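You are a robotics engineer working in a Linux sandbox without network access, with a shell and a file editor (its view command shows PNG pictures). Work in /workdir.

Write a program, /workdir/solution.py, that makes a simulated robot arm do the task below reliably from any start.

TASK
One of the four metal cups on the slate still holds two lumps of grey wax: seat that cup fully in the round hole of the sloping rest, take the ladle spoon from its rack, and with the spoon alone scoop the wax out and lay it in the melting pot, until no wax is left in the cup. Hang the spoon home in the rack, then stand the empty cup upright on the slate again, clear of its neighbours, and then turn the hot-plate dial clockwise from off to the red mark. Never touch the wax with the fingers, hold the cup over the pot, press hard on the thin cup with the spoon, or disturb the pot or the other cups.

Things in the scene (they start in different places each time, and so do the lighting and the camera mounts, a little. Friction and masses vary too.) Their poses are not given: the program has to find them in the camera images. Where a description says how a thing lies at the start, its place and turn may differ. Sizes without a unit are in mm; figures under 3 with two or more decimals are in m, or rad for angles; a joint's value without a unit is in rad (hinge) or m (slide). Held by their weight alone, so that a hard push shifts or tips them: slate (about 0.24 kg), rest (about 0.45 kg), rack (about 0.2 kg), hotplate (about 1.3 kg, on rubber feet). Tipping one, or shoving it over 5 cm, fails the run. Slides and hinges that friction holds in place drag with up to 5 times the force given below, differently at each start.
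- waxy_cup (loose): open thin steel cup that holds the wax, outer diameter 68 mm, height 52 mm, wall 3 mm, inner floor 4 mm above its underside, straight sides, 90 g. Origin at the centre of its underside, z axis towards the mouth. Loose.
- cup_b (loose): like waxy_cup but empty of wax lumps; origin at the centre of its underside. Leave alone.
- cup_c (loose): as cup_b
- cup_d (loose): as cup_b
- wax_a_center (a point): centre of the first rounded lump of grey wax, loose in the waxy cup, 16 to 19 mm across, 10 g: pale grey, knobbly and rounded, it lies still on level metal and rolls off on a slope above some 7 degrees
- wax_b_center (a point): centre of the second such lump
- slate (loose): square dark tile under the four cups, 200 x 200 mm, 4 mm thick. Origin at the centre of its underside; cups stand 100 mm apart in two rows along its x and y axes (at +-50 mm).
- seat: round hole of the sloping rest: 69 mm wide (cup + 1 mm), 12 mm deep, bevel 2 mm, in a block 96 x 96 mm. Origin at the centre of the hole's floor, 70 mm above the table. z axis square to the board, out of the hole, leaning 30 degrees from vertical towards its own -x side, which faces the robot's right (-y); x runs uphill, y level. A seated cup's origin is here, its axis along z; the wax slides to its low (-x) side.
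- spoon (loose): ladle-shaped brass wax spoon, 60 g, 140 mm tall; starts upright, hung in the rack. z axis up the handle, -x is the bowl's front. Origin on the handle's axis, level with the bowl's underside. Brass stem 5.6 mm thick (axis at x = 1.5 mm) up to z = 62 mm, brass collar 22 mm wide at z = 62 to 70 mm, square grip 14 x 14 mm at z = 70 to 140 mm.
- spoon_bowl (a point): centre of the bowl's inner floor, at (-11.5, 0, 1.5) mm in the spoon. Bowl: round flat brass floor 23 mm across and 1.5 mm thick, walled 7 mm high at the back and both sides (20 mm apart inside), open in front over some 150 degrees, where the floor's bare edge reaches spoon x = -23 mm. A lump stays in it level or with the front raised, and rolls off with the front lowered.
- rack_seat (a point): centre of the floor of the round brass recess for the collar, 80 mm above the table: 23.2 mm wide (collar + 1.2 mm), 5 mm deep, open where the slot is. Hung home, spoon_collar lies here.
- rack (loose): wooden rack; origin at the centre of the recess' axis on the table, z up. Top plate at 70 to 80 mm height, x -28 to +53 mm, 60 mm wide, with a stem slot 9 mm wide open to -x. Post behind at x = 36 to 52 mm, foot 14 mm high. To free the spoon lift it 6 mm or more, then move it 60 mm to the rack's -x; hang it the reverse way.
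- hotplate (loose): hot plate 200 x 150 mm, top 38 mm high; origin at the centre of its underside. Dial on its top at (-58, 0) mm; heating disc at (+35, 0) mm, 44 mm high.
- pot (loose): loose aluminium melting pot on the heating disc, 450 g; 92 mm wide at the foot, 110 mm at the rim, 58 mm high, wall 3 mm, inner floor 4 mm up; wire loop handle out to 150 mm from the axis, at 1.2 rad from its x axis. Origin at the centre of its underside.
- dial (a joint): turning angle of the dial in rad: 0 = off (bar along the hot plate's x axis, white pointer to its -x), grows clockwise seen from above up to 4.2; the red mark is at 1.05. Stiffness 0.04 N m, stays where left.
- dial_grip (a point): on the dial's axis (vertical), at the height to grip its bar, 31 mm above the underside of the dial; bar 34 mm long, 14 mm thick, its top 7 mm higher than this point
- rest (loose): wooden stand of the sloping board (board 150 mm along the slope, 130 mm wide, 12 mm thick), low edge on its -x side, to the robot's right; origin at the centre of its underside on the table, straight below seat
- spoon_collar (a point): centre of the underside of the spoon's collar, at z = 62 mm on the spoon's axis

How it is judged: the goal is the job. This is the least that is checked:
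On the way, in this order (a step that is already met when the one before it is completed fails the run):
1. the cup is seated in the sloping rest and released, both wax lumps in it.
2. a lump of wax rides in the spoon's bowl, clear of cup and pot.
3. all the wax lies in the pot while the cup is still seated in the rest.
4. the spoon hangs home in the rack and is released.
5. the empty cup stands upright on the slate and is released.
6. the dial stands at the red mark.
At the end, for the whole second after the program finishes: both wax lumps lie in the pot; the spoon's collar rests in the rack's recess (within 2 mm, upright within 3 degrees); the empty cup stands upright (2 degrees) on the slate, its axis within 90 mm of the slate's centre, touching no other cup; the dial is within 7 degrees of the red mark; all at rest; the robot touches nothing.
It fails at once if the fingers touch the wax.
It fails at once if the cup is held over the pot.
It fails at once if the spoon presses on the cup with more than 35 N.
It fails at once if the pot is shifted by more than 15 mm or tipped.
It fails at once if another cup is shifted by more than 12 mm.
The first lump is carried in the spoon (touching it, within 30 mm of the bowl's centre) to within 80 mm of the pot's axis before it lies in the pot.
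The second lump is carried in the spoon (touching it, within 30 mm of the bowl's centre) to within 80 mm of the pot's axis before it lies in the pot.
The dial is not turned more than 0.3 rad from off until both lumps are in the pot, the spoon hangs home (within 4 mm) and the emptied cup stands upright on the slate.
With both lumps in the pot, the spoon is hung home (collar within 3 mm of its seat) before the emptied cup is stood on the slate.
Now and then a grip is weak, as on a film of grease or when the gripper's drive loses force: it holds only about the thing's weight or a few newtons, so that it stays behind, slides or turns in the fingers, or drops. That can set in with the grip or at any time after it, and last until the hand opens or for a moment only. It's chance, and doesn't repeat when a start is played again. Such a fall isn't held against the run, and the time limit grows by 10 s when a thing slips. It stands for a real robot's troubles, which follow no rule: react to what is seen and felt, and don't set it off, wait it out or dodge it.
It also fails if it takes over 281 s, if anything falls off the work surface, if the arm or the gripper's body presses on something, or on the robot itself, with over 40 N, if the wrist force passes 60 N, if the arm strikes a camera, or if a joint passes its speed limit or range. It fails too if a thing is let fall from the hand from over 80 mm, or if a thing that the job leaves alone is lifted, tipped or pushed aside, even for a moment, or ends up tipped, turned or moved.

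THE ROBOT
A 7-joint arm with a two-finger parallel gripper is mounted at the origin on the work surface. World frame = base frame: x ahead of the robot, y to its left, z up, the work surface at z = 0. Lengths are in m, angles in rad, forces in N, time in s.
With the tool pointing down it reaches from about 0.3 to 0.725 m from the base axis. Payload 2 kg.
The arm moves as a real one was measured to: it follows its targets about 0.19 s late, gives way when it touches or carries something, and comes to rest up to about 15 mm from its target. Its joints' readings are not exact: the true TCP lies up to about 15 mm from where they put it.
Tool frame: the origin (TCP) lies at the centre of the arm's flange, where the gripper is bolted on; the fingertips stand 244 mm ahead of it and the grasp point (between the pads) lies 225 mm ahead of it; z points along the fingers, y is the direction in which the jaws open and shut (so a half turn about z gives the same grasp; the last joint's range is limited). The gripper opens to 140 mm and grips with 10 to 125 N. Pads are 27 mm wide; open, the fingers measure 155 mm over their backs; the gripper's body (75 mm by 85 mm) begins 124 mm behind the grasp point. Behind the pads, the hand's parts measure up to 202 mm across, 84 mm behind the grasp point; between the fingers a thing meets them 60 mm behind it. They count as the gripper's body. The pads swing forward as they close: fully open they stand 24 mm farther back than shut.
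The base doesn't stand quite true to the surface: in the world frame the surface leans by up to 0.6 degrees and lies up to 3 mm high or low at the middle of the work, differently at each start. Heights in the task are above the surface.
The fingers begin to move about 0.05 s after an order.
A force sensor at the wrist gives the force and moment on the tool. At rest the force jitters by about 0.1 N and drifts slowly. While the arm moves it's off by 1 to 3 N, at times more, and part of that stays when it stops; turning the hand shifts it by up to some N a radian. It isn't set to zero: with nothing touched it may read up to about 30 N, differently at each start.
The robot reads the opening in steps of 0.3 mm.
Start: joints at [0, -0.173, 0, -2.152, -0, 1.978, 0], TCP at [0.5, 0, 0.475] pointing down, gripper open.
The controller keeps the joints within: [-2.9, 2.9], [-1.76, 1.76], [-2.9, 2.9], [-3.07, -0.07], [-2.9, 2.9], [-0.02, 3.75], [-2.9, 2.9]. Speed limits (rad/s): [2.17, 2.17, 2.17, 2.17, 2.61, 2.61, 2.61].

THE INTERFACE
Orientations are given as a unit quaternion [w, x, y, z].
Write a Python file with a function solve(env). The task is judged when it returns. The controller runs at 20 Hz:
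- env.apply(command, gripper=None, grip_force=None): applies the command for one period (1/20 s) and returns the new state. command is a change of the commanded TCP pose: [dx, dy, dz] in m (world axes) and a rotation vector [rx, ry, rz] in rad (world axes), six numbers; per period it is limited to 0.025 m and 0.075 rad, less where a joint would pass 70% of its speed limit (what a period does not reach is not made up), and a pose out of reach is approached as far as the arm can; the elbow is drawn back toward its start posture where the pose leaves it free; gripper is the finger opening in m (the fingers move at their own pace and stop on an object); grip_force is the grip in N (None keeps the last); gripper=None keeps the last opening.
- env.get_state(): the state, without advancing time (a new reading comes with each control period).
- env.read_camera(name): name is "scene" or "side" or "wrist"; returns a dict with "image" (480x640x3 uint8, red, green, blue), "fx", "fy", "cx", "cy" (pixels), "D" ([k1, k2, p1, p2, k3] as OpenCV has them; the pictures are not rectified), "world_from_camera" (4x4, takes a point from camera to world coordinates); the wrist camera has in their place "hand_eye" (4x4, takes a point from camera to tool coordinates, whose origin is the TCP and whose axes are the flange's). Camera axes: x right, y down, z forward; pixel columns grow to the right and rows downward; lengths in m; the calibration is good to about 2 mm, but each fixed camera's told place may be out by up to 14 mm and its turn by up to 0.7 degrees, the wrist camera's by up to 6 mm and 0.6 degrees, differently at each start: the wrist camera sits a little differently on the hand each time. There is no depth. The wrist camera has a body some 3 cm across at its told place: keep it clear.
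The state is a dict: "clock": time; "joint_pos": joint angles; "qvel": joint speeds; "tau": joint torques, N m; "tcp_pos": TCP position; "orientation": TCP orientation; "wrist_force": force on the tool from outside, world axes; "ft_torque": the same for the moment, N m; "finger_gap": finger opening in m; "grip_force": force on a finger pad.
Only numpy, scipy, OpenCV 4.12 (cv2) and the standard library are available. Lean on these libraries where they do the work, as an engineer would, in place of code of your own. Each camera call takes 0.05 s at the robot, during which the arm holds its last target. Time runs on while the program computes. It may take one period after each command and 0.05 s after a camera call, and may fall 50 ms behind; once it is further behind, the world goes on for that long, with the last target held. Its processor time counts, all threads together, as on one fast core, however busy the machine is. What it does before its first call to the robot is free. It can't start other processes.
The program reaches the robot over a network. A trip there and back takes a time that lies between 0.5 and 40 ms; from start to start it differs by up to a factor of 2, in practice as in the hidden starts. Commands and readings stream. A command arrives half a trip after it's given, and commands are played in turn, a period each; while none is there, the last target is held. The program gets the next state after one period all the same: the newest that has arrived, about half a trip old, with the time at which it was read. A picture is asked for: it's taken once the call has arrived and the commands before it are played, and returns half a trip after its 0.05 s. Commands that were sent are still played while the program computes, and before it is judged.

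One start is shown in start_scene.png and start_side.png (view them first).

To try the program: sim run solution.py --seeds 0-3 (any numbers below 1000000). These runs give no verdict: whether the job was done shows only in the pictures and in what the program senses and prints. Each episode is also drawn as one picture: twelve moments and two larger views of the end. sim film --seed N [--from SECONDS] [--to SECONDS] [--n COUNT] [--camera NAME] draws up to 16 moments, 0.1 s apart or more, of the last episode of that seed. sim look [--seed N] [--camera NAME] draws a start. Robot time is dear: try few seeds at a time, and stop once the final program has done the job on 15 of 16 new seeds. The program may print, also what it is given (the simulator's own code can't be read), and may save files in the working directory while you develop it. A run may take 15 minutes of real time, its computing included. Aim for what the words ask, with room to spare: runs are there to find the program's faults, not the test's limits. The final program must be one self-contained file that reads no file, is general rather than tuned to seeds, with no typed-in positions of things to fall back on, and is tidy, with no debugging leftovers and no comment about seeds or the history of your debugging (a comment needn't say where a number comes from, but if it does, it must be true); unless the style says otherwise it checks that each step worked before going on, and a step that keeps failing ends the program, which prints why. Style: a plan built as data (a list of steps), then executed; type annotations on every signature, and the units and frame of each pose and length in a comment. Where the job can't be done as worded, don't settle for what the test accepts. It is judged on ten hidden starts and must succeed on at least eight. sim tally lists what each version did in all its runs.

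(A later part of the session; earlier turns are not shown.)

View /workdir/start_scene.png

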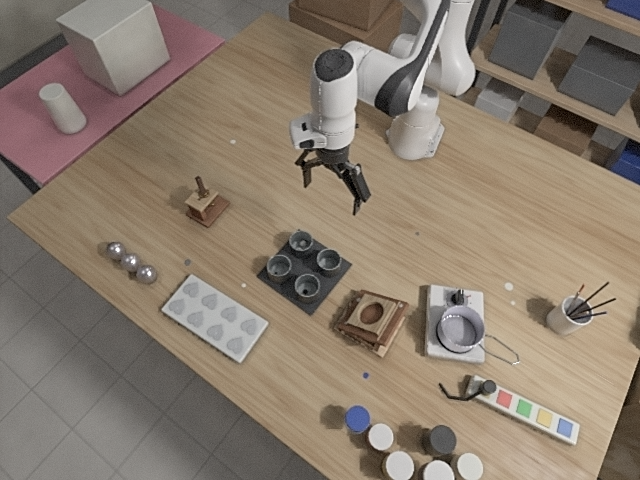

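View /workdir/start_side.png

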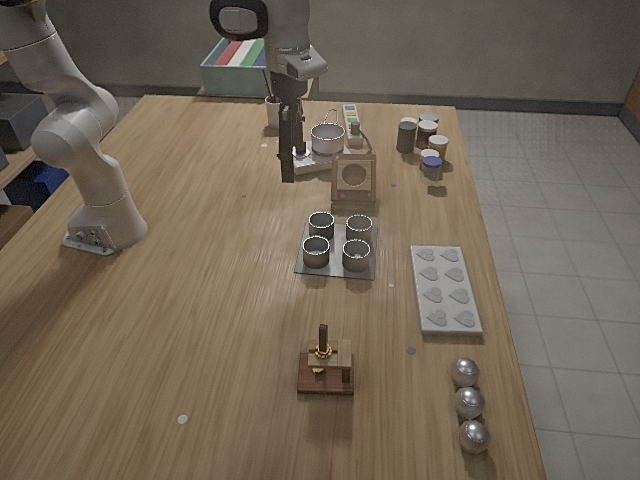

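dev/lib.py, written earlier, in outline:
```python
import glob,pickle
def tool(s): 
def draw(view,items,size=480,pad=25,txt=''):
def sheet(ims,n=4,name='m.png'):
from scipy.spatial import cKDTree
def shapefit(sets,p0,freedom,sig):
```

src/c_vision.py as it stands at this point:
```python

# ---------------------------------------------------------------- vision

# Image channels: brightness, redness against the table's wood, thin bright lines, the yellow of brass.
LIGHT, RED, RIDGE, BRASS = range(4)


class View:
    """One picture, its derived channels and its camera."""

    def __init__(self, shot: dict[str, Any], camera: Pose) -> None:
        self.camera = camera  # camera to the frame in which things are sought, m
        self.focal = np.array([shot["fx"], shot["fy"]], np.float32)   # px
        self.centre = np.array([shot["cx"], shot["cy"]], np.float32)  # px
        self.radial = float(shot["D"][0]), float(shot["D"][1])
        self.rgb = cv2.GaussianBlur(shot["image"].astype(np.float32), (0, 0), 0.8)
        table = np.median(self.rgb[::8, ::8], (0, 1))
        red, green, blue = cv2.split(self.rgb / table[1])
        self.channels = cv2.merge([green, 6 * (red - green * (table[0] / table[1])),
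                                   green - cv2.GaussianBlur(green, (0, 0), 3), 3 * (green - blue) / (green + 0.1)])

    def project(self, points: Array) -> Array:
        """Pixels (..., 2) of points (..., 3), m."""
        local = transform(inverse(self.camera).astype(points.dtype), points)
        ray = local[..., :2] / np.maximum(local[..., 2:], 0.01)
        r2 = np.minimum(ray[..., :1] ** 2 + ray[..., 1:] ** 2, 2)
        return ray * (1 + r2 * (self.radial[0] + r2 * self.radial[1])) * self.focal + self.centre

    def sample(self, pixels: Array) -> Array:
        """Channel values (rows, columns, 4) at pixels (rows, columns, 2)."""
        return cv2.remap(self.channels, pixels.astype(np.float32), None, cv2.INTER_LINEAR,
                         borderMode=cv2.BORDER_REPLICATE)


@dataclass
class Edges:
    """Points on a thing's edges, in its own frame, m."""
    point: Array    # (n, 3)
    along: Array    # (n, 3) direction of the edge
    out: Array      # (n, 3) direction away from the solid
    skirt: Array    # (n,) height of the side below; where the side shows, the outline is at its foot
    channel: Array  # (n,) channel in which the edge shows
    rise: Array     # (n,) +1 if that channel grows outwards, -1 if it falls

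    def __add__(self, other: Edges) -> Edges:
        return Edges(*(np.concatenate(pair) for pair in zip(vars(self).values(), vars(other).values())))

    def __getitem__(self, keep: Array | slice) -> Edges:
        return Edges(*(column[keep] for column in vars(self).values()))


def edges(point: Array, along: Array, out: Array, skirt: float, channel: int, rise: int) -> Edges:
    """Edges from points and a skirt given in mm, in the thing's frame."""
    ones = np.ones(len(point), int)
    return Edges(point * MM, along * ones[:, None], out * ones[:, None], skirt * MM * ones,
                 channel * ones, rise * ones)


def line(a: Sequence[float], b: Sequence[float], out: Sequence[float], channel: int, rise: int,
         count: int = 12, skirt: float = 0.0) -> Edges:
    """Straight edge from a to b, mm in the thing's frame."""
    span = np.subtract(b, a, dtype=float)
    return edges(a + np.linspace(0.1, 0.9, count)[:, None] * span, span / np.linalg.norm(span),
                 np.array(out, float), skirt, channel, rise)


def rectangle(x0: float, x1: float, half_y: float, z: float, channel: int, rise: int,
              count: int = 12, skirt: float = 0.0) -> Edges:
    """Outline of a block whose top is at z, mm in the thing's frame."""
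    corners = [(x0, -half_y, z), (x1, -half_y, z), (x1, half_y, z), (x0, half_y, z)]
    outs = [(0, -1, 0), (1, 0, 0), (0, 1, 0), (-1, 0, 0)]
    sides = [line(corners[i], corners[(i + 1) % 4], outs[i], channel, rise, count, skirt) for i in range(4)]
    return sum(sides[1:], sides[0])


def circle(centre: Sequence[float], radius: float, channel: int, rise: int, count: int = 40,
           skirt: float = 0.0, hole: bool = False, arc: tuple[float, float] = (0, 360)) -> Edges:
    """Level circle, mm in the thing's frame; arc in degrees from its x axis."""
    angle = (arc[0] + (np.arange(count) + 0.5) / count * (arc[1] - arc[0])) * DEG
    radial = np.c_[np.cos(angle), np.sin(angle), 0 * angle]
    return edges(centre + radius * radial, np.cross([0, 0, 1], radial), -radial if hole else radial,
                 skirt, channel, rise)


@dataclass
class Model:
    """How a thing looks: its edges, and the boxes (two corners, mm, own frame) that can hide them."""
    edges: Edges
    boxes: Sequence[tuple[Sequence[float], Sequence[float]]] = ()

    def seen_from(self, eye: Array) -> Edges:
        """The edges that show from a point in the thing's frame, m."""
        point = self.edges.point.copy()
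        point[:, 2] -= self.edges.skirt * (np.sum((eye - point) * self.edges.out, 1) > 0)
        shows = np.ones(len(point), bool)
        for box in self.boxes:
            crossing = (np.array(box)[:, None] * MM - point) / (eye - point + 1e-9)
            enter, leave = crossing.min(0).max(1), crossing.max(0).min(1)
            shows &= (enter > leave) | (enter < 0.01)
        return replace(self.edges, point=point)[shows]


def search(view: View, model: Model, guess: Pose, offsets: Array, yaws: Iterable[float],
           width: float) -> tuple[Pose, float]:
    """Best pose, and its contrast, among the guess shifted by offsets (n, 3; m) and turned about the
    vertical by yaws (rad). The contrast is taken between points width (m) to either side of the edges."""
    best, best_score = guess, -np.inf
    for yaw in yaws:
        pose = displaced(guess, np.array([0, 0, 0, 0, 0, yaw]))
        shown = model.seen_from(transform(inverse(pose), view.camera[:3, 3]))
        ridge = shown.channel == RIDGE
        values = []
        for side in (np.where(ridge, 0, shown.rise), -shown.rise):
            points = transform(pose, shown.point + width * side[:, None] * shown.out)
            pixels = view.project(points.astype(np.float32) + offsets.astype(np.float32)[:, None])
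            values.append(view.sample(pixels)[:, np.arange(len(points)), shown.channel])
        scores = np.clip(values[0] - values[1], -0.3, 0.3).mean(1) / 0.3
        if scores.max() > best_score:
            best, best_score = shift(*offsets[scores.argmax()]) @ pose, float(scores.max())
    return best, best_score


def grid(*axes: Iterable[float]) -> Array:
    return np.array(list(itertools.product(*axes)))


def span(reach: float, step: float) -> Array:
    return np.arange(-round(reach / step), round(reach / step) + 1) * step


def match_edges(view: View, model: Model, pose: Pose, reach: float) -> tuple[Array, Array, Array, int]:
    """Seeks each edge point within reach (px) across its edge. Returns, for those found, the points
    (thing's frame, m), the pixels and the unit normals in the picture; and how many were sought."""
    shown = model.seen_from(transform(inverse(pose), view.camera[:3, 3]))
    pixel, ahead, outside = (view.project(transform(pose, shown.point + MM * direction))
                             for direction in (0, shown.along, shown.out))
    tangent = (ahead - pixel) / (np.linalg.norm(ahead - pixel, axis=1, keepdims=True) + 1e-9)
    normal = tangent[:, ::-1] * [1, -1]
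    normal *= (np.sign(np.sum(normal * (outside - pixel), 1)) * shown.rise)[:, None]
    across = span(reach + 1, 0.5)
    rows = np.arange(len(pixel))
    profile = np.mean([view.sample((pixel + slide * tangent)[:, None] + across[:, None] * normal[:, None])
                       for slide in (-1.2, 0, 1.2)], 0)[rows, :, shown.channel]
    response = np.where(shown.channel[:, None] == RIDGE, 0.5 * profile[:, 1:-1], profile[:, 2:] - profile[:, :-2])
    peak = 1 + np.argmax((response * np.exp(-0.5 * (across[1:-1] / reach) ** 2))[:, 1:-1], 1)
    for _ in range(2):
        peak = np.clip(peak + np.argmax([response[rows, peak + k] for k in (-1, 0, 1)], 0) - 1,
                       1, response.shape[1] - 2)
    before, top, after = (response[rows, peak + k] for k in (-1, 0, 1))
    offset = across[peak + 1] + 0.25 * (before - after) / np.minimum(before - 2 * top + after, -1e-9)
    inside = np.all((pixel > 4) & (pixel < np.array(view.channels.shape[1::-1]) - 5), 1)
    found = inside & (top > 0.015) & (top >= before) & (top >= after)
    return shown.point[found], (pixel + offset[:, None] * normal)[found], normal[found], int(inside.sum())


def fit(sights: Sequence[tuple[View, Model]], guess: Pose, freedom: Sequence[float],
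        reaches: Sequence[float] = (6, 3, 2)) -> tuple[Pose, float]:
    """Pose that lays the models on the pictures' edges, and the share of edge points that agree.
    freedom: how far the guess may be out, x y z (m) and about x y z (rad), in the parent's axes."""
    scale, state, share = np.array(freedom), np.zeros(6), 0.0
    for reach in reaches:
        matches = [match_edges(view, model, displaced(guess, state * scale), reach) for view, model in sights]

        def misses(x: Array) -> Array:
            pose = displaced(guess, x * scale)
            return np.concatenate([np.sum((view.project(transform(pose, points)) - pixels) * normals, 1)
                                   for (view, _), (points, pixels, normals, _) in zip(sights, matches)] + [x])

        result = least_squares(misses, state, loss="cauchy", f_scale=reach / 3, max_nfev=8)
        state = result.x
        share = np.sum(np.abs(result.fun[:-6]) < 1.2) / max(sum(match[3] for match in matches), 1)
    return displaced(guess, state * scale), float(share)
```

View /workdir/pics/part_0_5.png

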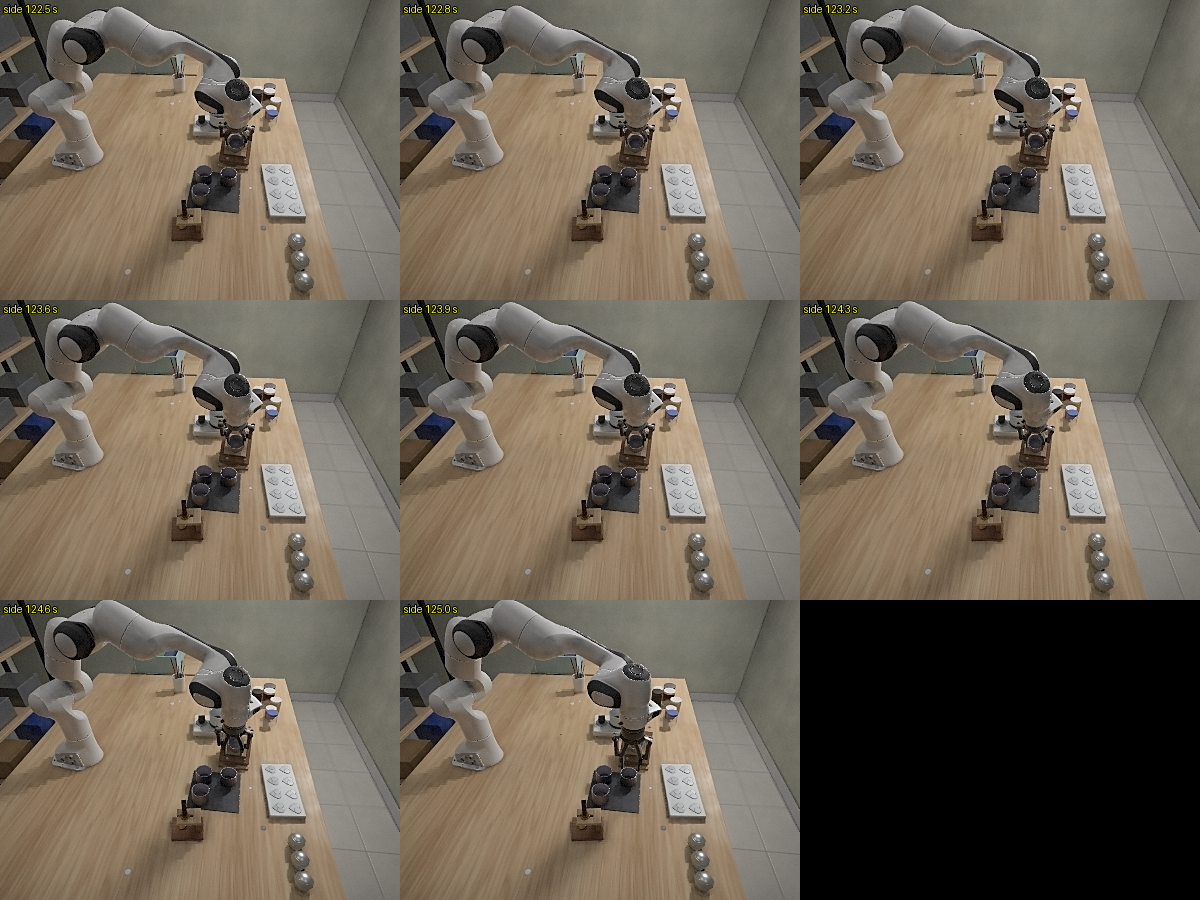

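```bash
cd /workdir; cat > dev/t9.py <<'E'
from lib import *
HELD=Model(circle((-11.5,0,-99),11.5,BRASS,-1,30,arc=(50,310))+circle((0,0,-38),11,BRASS,-1,10,arc=(125,160))+circle((0,0,-38),11,BRASS,-1,10,arc=(200,235))+line((7,-6,40),(7,6,40),(1,0,0),LIGHT,1,12)+line((-7,-6,-30),(-7,6,-30),(-1,0,0),LIGHT,1,12))
ims=[]
for r in range(1,6):
    log,shots,notes=pickle.load(open(f'data/r{r}.pk','rb'));mount=inverse(notes[4][5])
    Q=np.array([l[0]['joint_pos'] for l in log]);print(r,'q4max',Q[:,3].max(),log[Q[:,3].argmax()][0]['clock'],Q.min(0),Q.max(0))
    for i,(t,n,c,s) in enumerate(shots):
        if 12<s['finger_gap']*1e3<14 and i in(18,19,20,23,24,26,35):
            v=View(c,mount@TOOL_TO_HAND@c['hand_eye'])
            p,sh=fit([(v,HELD)],np.eye(4),(.002,.001,.01,.005,.1,1e-4),(5,3,2))
            disc=v.sample(v.project(transform(p,np.stack(np.meshgrid(np.array([-15,-12,-9]),np.array([-3,0,3]),[-90]),-1)[:,:,0]*MM)))[...,BRASS]
            print('  ',i,difference(p,np.eye(4))*1e3,round(sh,2),'bowl',transform(p,[-.0115,0,-.1])*1e3,np.median(disc))
            if i in (18,19,24): ims.append(draw(v,[(HELD,p)],380,12))
sheet(ims,5)
E
python3 dev/t9.py
```

View /workdir/m.png

```text
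1 q4max -1.3498608520444426 35.9083 [-0.82 -0.32 -0.32 -2.36 -0.17  1.66 -2.29] [ 0.69  0.5   0.41 -1.35  0.57  2.5   1.61]
   18 [ -2.53  -0.48   3.46  -1.24 -12.64  -0.  ] 0.72 bowl [-12.76  -0.61 -96.68] 0.7946348
   19 [ 16.77   0.09 -38.92   0.47 100.9   -0.  ] 0.76 bowl [  -4.74    0.13 -137.26] 0.7813612
   20 [  3.25   3.14  -8.55 -32.89  13.01   0.  ] 0.69 bowl [  -9.55   -0.15 -108.34] 0.733239
   23 [-0.17 -0.14 -0.75  3.29 -4.42 -0.  ] 0.54 bowl [ -11.22    0.19 -100.8 ] 0.075673
   24 [ 3.4   0.09 -9.84 -0.43 31.28  0.  ] 0.66 bowl [ -11.22    0.04 -109.43] 0.06381857
   26 [  0.36   5.01  -2.09 -41.6   -0.14   0.  ] 0.66 bowl [ -11.13    0.85 -102.  ] 0.7647125
   35 [ -3.81  -0.58   6.33  -2.   -19.73  -0.  ] 0.68 bowl [-13.34  -0.78 -93.88] 0.7926222
2 q4max -1.2069592266557265 91.6833 [-0.57 -0.27 -0.28 -2.35 -0.15  1.66 -1.87] [ 0.58  0.59  0.35 -1.21  0.6   2.48  1.54]
   18 [-10.56  -0.95  23.24  -2.39 -67.13  -0.  ] 0.7 bowl [-15.32  -1.19 -77.31] 0.9090911
   19 [  0.86   0.41  -2.26   0.92 -11.73  -0.  ] 0.46 bowl [  -9.47    0.51 -102.39] 0.9025283
   20 [ -4.23  -0.16   8.14   4.56 -29.12  -0.  ] 0.82 bowl [-12.81   0.3  -92.15] 0.9137169
   23 [ -4.5   -0.01   9.71 -18.91 -56.11   0.  ] 0.62 bowl [-10.38  -1.9  -90.76] 0.10376361
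   24 [-12.11  -1.34  26.32  -0.78 -63.86   0.  ] 0.58 bowl [-17.21  -1.42 -74.21] 0.087797314
   26 [ 2.28  0.72 -5.21  0.91  1.68 -0.  ] 0.59 bowl [  -9.39    0.81 -105.19] 0.91721576
   35 [ -8.39  -0.32  18.48  -7.09 -55.05  -0.  ] 0.73 bowl [-14.37  -1.03 -82.  ] 0.9021232
3 q4max -1.0559591987338661 72.0333 [-0.78 -0.27 -0.33 -2.36 -0.19  1.59 -2.06] [ 0.78  0.62  0.31 -1.06  0.63  2.37  1.41]
   18 [-0.26 -0.32 -0.89 -1.8   3.71  0.  ] 0.65 bowl [ -12.13   -0.5  -100.85] 0.8807976
   19 [  9.81  -2.22 -24.47  29.8   55.59  -0.  ] 0.62 bowl [  -7.23    0.75 -123.63] 0.8712107
   20 [ 0.06  0.09 -2.63 -0.67  8.77 -0.  ] 0.77 bowl [ -12.32    0.03 -102.53] 0.85897803
   23 [-6.38 -3.48 10.28 34.55 -4.98 -0.  ] 0.58 bowl [-17.38  -0.03 -89.71] 0.12786672
   24 [ 21.62   0.29 -50.7   42.6  138.8   -0.  ] 0.61 bowl [  -3.6     4.5  -148.05] 0.50369895
   26 [  5.76  -3.98 -15.18  43.11  39.64  -0.  ] 0.61 bowl [  -9.69    0.32 -114.55] 0.91653925
   35 [-1.31 -0.42  1.56 -3.24 -3.85  0.  ] 0.66 bowl [-12.42  -0.74 -98.48] 0.8811049
4 q4max -1.0795409140791807 67.15 [-0.77 -0.23 -0.29 -2.3  -0.14  1.66 -1.87] [ 0.6   0.64  0.35 -1.08  0.57  2.46  1.17]
   18 [  9.47   7.12 -24.73 -75.31  59.91   0.  ] 0.76 bowl [  -7.99   -0.37 -123.58] 0.8331754
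   19 [ 11.46   0.47 -29.2    1.1   63.63  -0.  ] 0.68 bowl [  -6.37    0.57 -128.27] 0.8271871
   20 [ -2.87  -0.68   5.01   0.83 -16.31  -0.  ] 0.72 bowl [-12.74  -0.6  -95.17] 0.8545192
   23 [-0.1   0.96 -0.9  -0.04 -7.69  0.  ] 0.7 bowl [ -10.84    0.96 -100.99] 0.06585358
   24 [ 0.92 -1.57 -2.35  0.82 -7.85 -0.  ] 0.59 bowl [  -9.79   -1.49 -102.44] 0.069011874
   26 [  7.9   -0.7  -20.38   9.29  39.96  -0.  ] 0.72 bowl [  -7.58    0.23 -119.84] 0.6630503
   35 [  4.39  -3.65 -11.88  32.29  27.67  -0.  ] 0.7 bowl [  -9.87   -0.43 -111.47] 0.84670377
5 q4max -1.211191203158415 94.7833 [-0.64 -0.2  -0.23 -2.3  -0.16  1.65 -1.94] [ 0.51  0.58  0.27 -1.21  0.56  2.28  0.38]
   18 [  8.21  -2.62 -21.44  34.89  45.34  -0.  ] 0.74 bowl [  -7.8     0.86 -120.76] 0.9121323
   19 [ 13.37  -0.7  -34.56  20.27  73.71  -0.  ] 0.66 bowl [  -5.46    1.31 -133.42] 0.9604355
   20 [-10.25  -1.96  24.04   1.33 -60.14  -0.  ] 0.84 bowl [-15.72  -1.83 -76.48] 0.98268855
   23 [ 0.82  0.43 -3.84  1.78 13.9  -0.  ] 0.47 bowl [ -12.07    0.61 -103.67] 0.07856632
   24 [ -5.68  -0.36  13.69 -10.69 -41.49  -0.  ] 0.68 bowl [-13.02  -1.43 -86.69] 0.088050604
   26 [  7.28   1.09 -19.83   0.54  40.78  -0.  ] 0.57 bowl [  -8.29    1.15 -119.28] 0.97251207
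   35 [  8.49  -2.33 -22.55  31.32  47.51  -0.  ] 0.73 bowl [  -7.75    0.79 -121.85] 0.90331435
```

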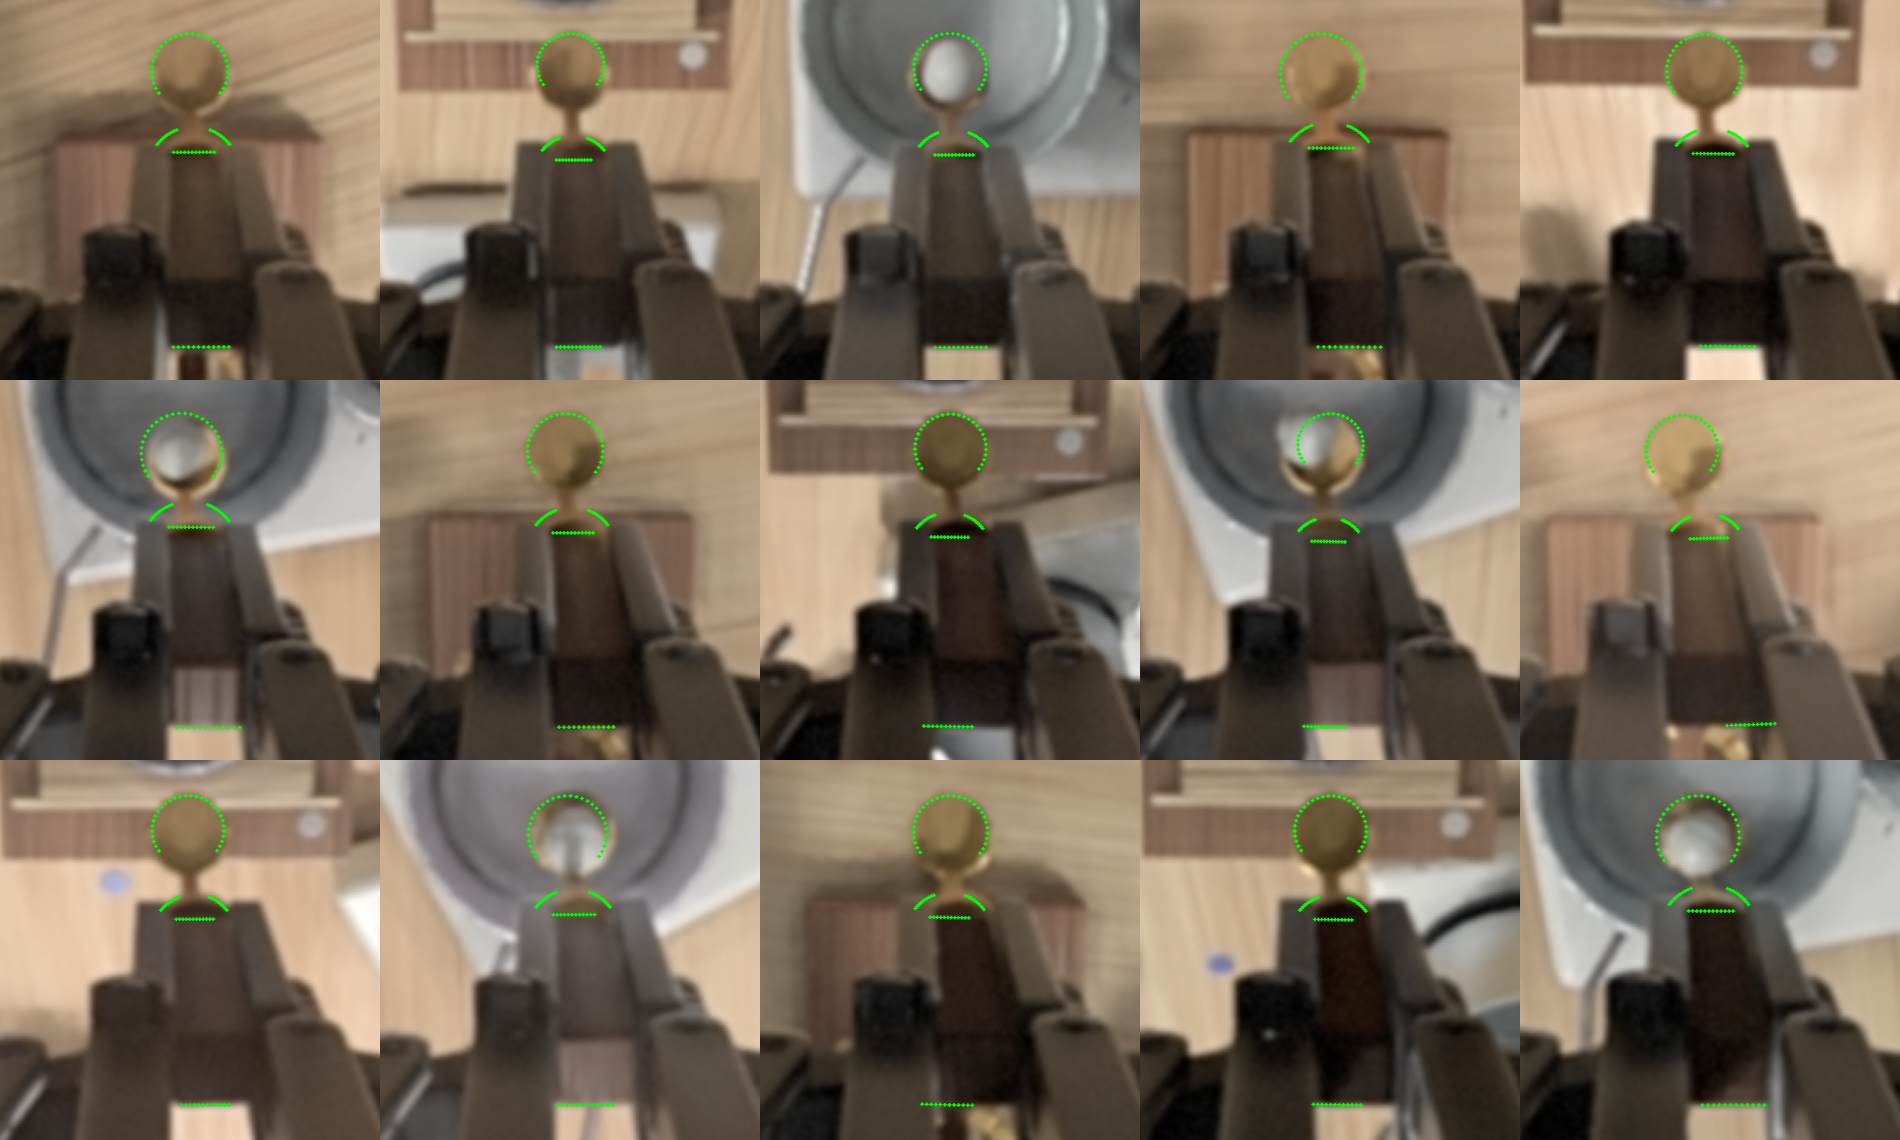

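```bash
cd /workdir; python3 - <<'E'
t=open('src/c_vision.py').read()
a=t.index('        def misses');b=t.index('    return displaced(guess, state * scale), float')
t=t[:a]+'''        def misses(x: Array) -> Array:
            pose = displaced(guess, x * scale)
            return np.concatenate([np.sum((view.project(transform(pose, points)) - pixels) * normals, 1)
                                   for (view, _), (points, pixels, normals, _) in zip(sights, matches)])

        def costs(x: Array) -> Array:
            """Cauchy-weighted misses, px, followed by the pull towards the guess."""
            miss = misses(x) * 3 / reach
            return np.r_[np.sign(miss) * np.sqrt(np.log1p(miss ** 2)) * reach / 3, 1.5 * x]

        state = least_squares(costs, state, max_nfev=10).x
        share = np.sum(np.abs(misses(state)) < 1.2) / max(sum(match[3] for match in matches), 1)
'''+t[b:]
t=t.replace('''offsets: Array, yaws: Iterable[float],
           width: float)''','''offsets: Array, angles: Iterable[float], width: float,
           axis: Sequence[float] = (0, 0, 1))''').replace('''turned about the
    vertical by yaws (rad). The contrast''','''turned about an
    axis by angles (rad). The contrast''').replace('''    for yaw in yaws:
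        pose = displaced(guess, np.array([0, 0, 0, 0, 0, yaw]))''','''    for angle in angles:
        pose = displaced(guess, np.r_[0, 0, 0, angle * np.array(axis)])''')
open('src/c_vision.py','w').write(t)
t=open('dev/t9.py').read()
t=t.replace("+circle((0,0,-38),11,BRASS,-1,10,arc=(125,160))+circle((0,0,-38),11,BRASS,-1,10,arc=(200,235))","+circle((0,0,-38),11,BRASS,-1,4,arc=(140,160))+circle((0,0,-38),11,BRASS,-1,4,arc=(200,220))").replace("+line((-7,-6,-30),(-7,6,-30),(-1,0,0),LIGHT,1,12)","").replace('(18,19,20,23,24,26,35)','(18,19,20,25,26,27,35)')
t=t.replace("p,sh=fit([(v,HELD)],np.eye(4),(.002,.001,.01,.005,.1,1e-4),(5,3,2))","p,sc=search(v,HELD,np.eye(4),grid([0],[0],np.arange(-45,15)*MM),span(30*DEG,.75*DEG),.0015,(0,1,0));print(round(sc,2),end='');p,sh=fit([(v,HELD)],p,(1e-5,.0005,.005,1e-5,.05,1e-5),(3,2))").replace("print(r,'q4max'","0 and print(r,'q4max'").replace('(18,19,24)','(18,19,35)')
open('dev/t9.py','w').write(t)
E
time python3 dev/t9.py
```

```text
0.6   18 [ 0.   -0.31 -2.22 -0.    1.41  0.  ] 0.88 bowl [ -11.64   -0.31 -102.2 ] 0.79437524
0.7   19 [-0.    0.34 -1.31  0.   -0.26 -0.  ] 0.7 bowl [ -11.47    0.34 -101.32] 0.7704388
0.94   20 [-0.   -0.01 -1.29 -0.   -4.24  0.  ] 0.82 bowl [ -11.08   -0.01 -101.34] 0.73462576
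0.86   25 [-0.   -0.18 -2.34 -0.   12.68  0.  ] 0.84 bowl [ -12.77   -0.18 -102.19] 0.70334756
0.87   26 [-0.    0.19 -1.66  0.    3.14 -0.  ] 0.74 bowl [ -11.81    0.19 -101.62] 0.7660575
0.69   27 [-0.    0.38 -1.2   0.   -1.68 -0.  ] 0.7 bowl [ -11.33    0.38 -101.22] 0.7678737
0.59   35 [ 0.   -0.25 -2.23 -0.    2.56  0.  ] 0.88 bowl [ -11.76   -0.25 -102.2 ] 0.7957079
0.65   18 [ 0.   -0.12  0.08 -0.   -8.64  0.  ] 0.78 bowl [ -10.64   -0.12 -100.02] 0.9043773
0.85   19 [ 0.    0.02  3.67 -0.   -8.64  0.  ] 0.38 bowl [-10.64   0.02 -96.43] 0.9085086
0.98   20 [-0.    0.25 -1.34  0.   -3.65 -0.  ] 0.84 bowl [ -11.14    0.25 -101.39] 0.9144627
1.0   25 [  0.     0.07   0.17   0.   -20.05  -0.  ] 0.88 bowl [  -9.49    0.07 -100.04] 0.9174607
0.98   26 [ -0.     0.3   -0.24   0.   -12.21  -0.  ] 0.78 bowl [ -10.28    0.3  -100.37] 0.920302
0.83   27 [ 0.    0.11  5.06  0.   -3.89 -0.  ] 0.46 bowl [-11.11   0.11 -94.99] 0.9003401
0.68   35 [ 0.    0.01  0.01 -0.   -7.55 -0.  ] 0.78 bowl [ -10.74    0.01 -100.07] 0.9013163
0.83   18 [ 0.   -0.29 -1.65 -0.    5.94  0.  ] 0.86 bowl [ -12.09   -0.29 -101.58] 0.8812847
0.86   19 [ 0.    0.01 -1.67 -0.   -2.71 -0.  ] 0.8 bowl [ -11.23    0.01 -101.71] 0.87684965
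0.99   20 [-0.    0.04 -2.57  0.    8.8  -0.  ] 0.92 bowl [ -12.38    0.04 -102.47] 0.8595022
1.0   25 [ 0.    0.03 -2.02  0.    7.73 -0.  ] 0.82 bowl [ -12.27    0.03 -101.93] 0.9010707
0.99   26 [-0.   -0.05 -1.76 -0.    4.07  0.  ] 0.8 bowl [ -11.91   -0.05 -101.72] 0.91805714
0.85   27 [ 0.   -0.09 -1.72 -0.   -2.2   0.  ] 0.82 bowl [ -11.28   -0.09 -101.75] 0.8783594
0.82   35 [-0.   -0.28 -1.65 -0.    5.9   0.  ] 0.86 bowl [ -12.09   -0.28 -101.58] 0.8783177
0.78   18 [ 0.   -0.33 -1.35 -0.    3.3   0.  ] 0.88 bowl [ -11.83   -0.33 -101.31] 0.8402364
0.86   19 [-0.   -0.13 -1.56 -0.   -3.42  0.  ] 0.8 bowl [ -11.16   -0.13 -101.6 ] 0.82852864
0.96   20 [-0.   -0.1  -1.9  -0.    0.85  0.  ] 0.86 bowl [ -11.58   -0.1  -101.89] 0.8551858
0.98   25 [ 0.   -0.07 -1.01 -0.   -9.06  0.  ] 0.88 bowl [ -10.59   -0.07 -101.11] 0.5767294
0.92   26 [ 0.   -0.13 -1.22 -0.   -6.8   0.  ] 0.84 bowl [ -10.82   -0.13 -101.3 ] 0.6573651
0.86   27 [-0.   -0.13 -1.54 -0.   -3.01  0.  ] 0.8 bowl [ -11.2    -0.13 -101.57] 0.82379925
0.77   35 [-0.   -0.26 -1.34 -0.    3.2   0.  ] 0.82 bowl [ -11.82   -0.26 -101.3 ] 0.8403153
0.78   18 [ 0.   -0.02 -1.06 -0.   -2.44 -0.  ] 0.78 bowl [ -11.26   -0.02 -101.08] 0.9131172
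0.93   19 [-0.    0.05 -1.12  0.   -7.49 -0.  ] 0.62 bowl [ -10.75    0.05 -101.2 ] 0.9694172
0.97   20 [-0.    0.05 -1.9   0.    3.87 -0.  ] 0.8 bowl [ -11.89    0.05 -101.86] 0.97911376
0.97   25 [-0.    0.13 -2.27  0.   10.17 -0.  ] 0.8 bowl [ -12.52    0.13 -102.14] 0.9580143
0.89   26 [ 0.    0.03 -1.69  0.   -2.14 -0.  ] 0.68 bowl [ -11.29    0.03 -101.71] 0.987293
0.93   27 [-0.    0.05 -1.29  0.   -4.93 -0.  ] 0.66 bowl [ -11.01    0.05 -101.35] 0.95262
0.77   35 [ 0.   -0.02 -1.17 -0.   -1.92 -0.  ] 0.78 bowl [ -11.31   -0.02 -101.19] 0.9152204

real	0m2.401s
user	0m2.798s
sys	0m0.119s
```

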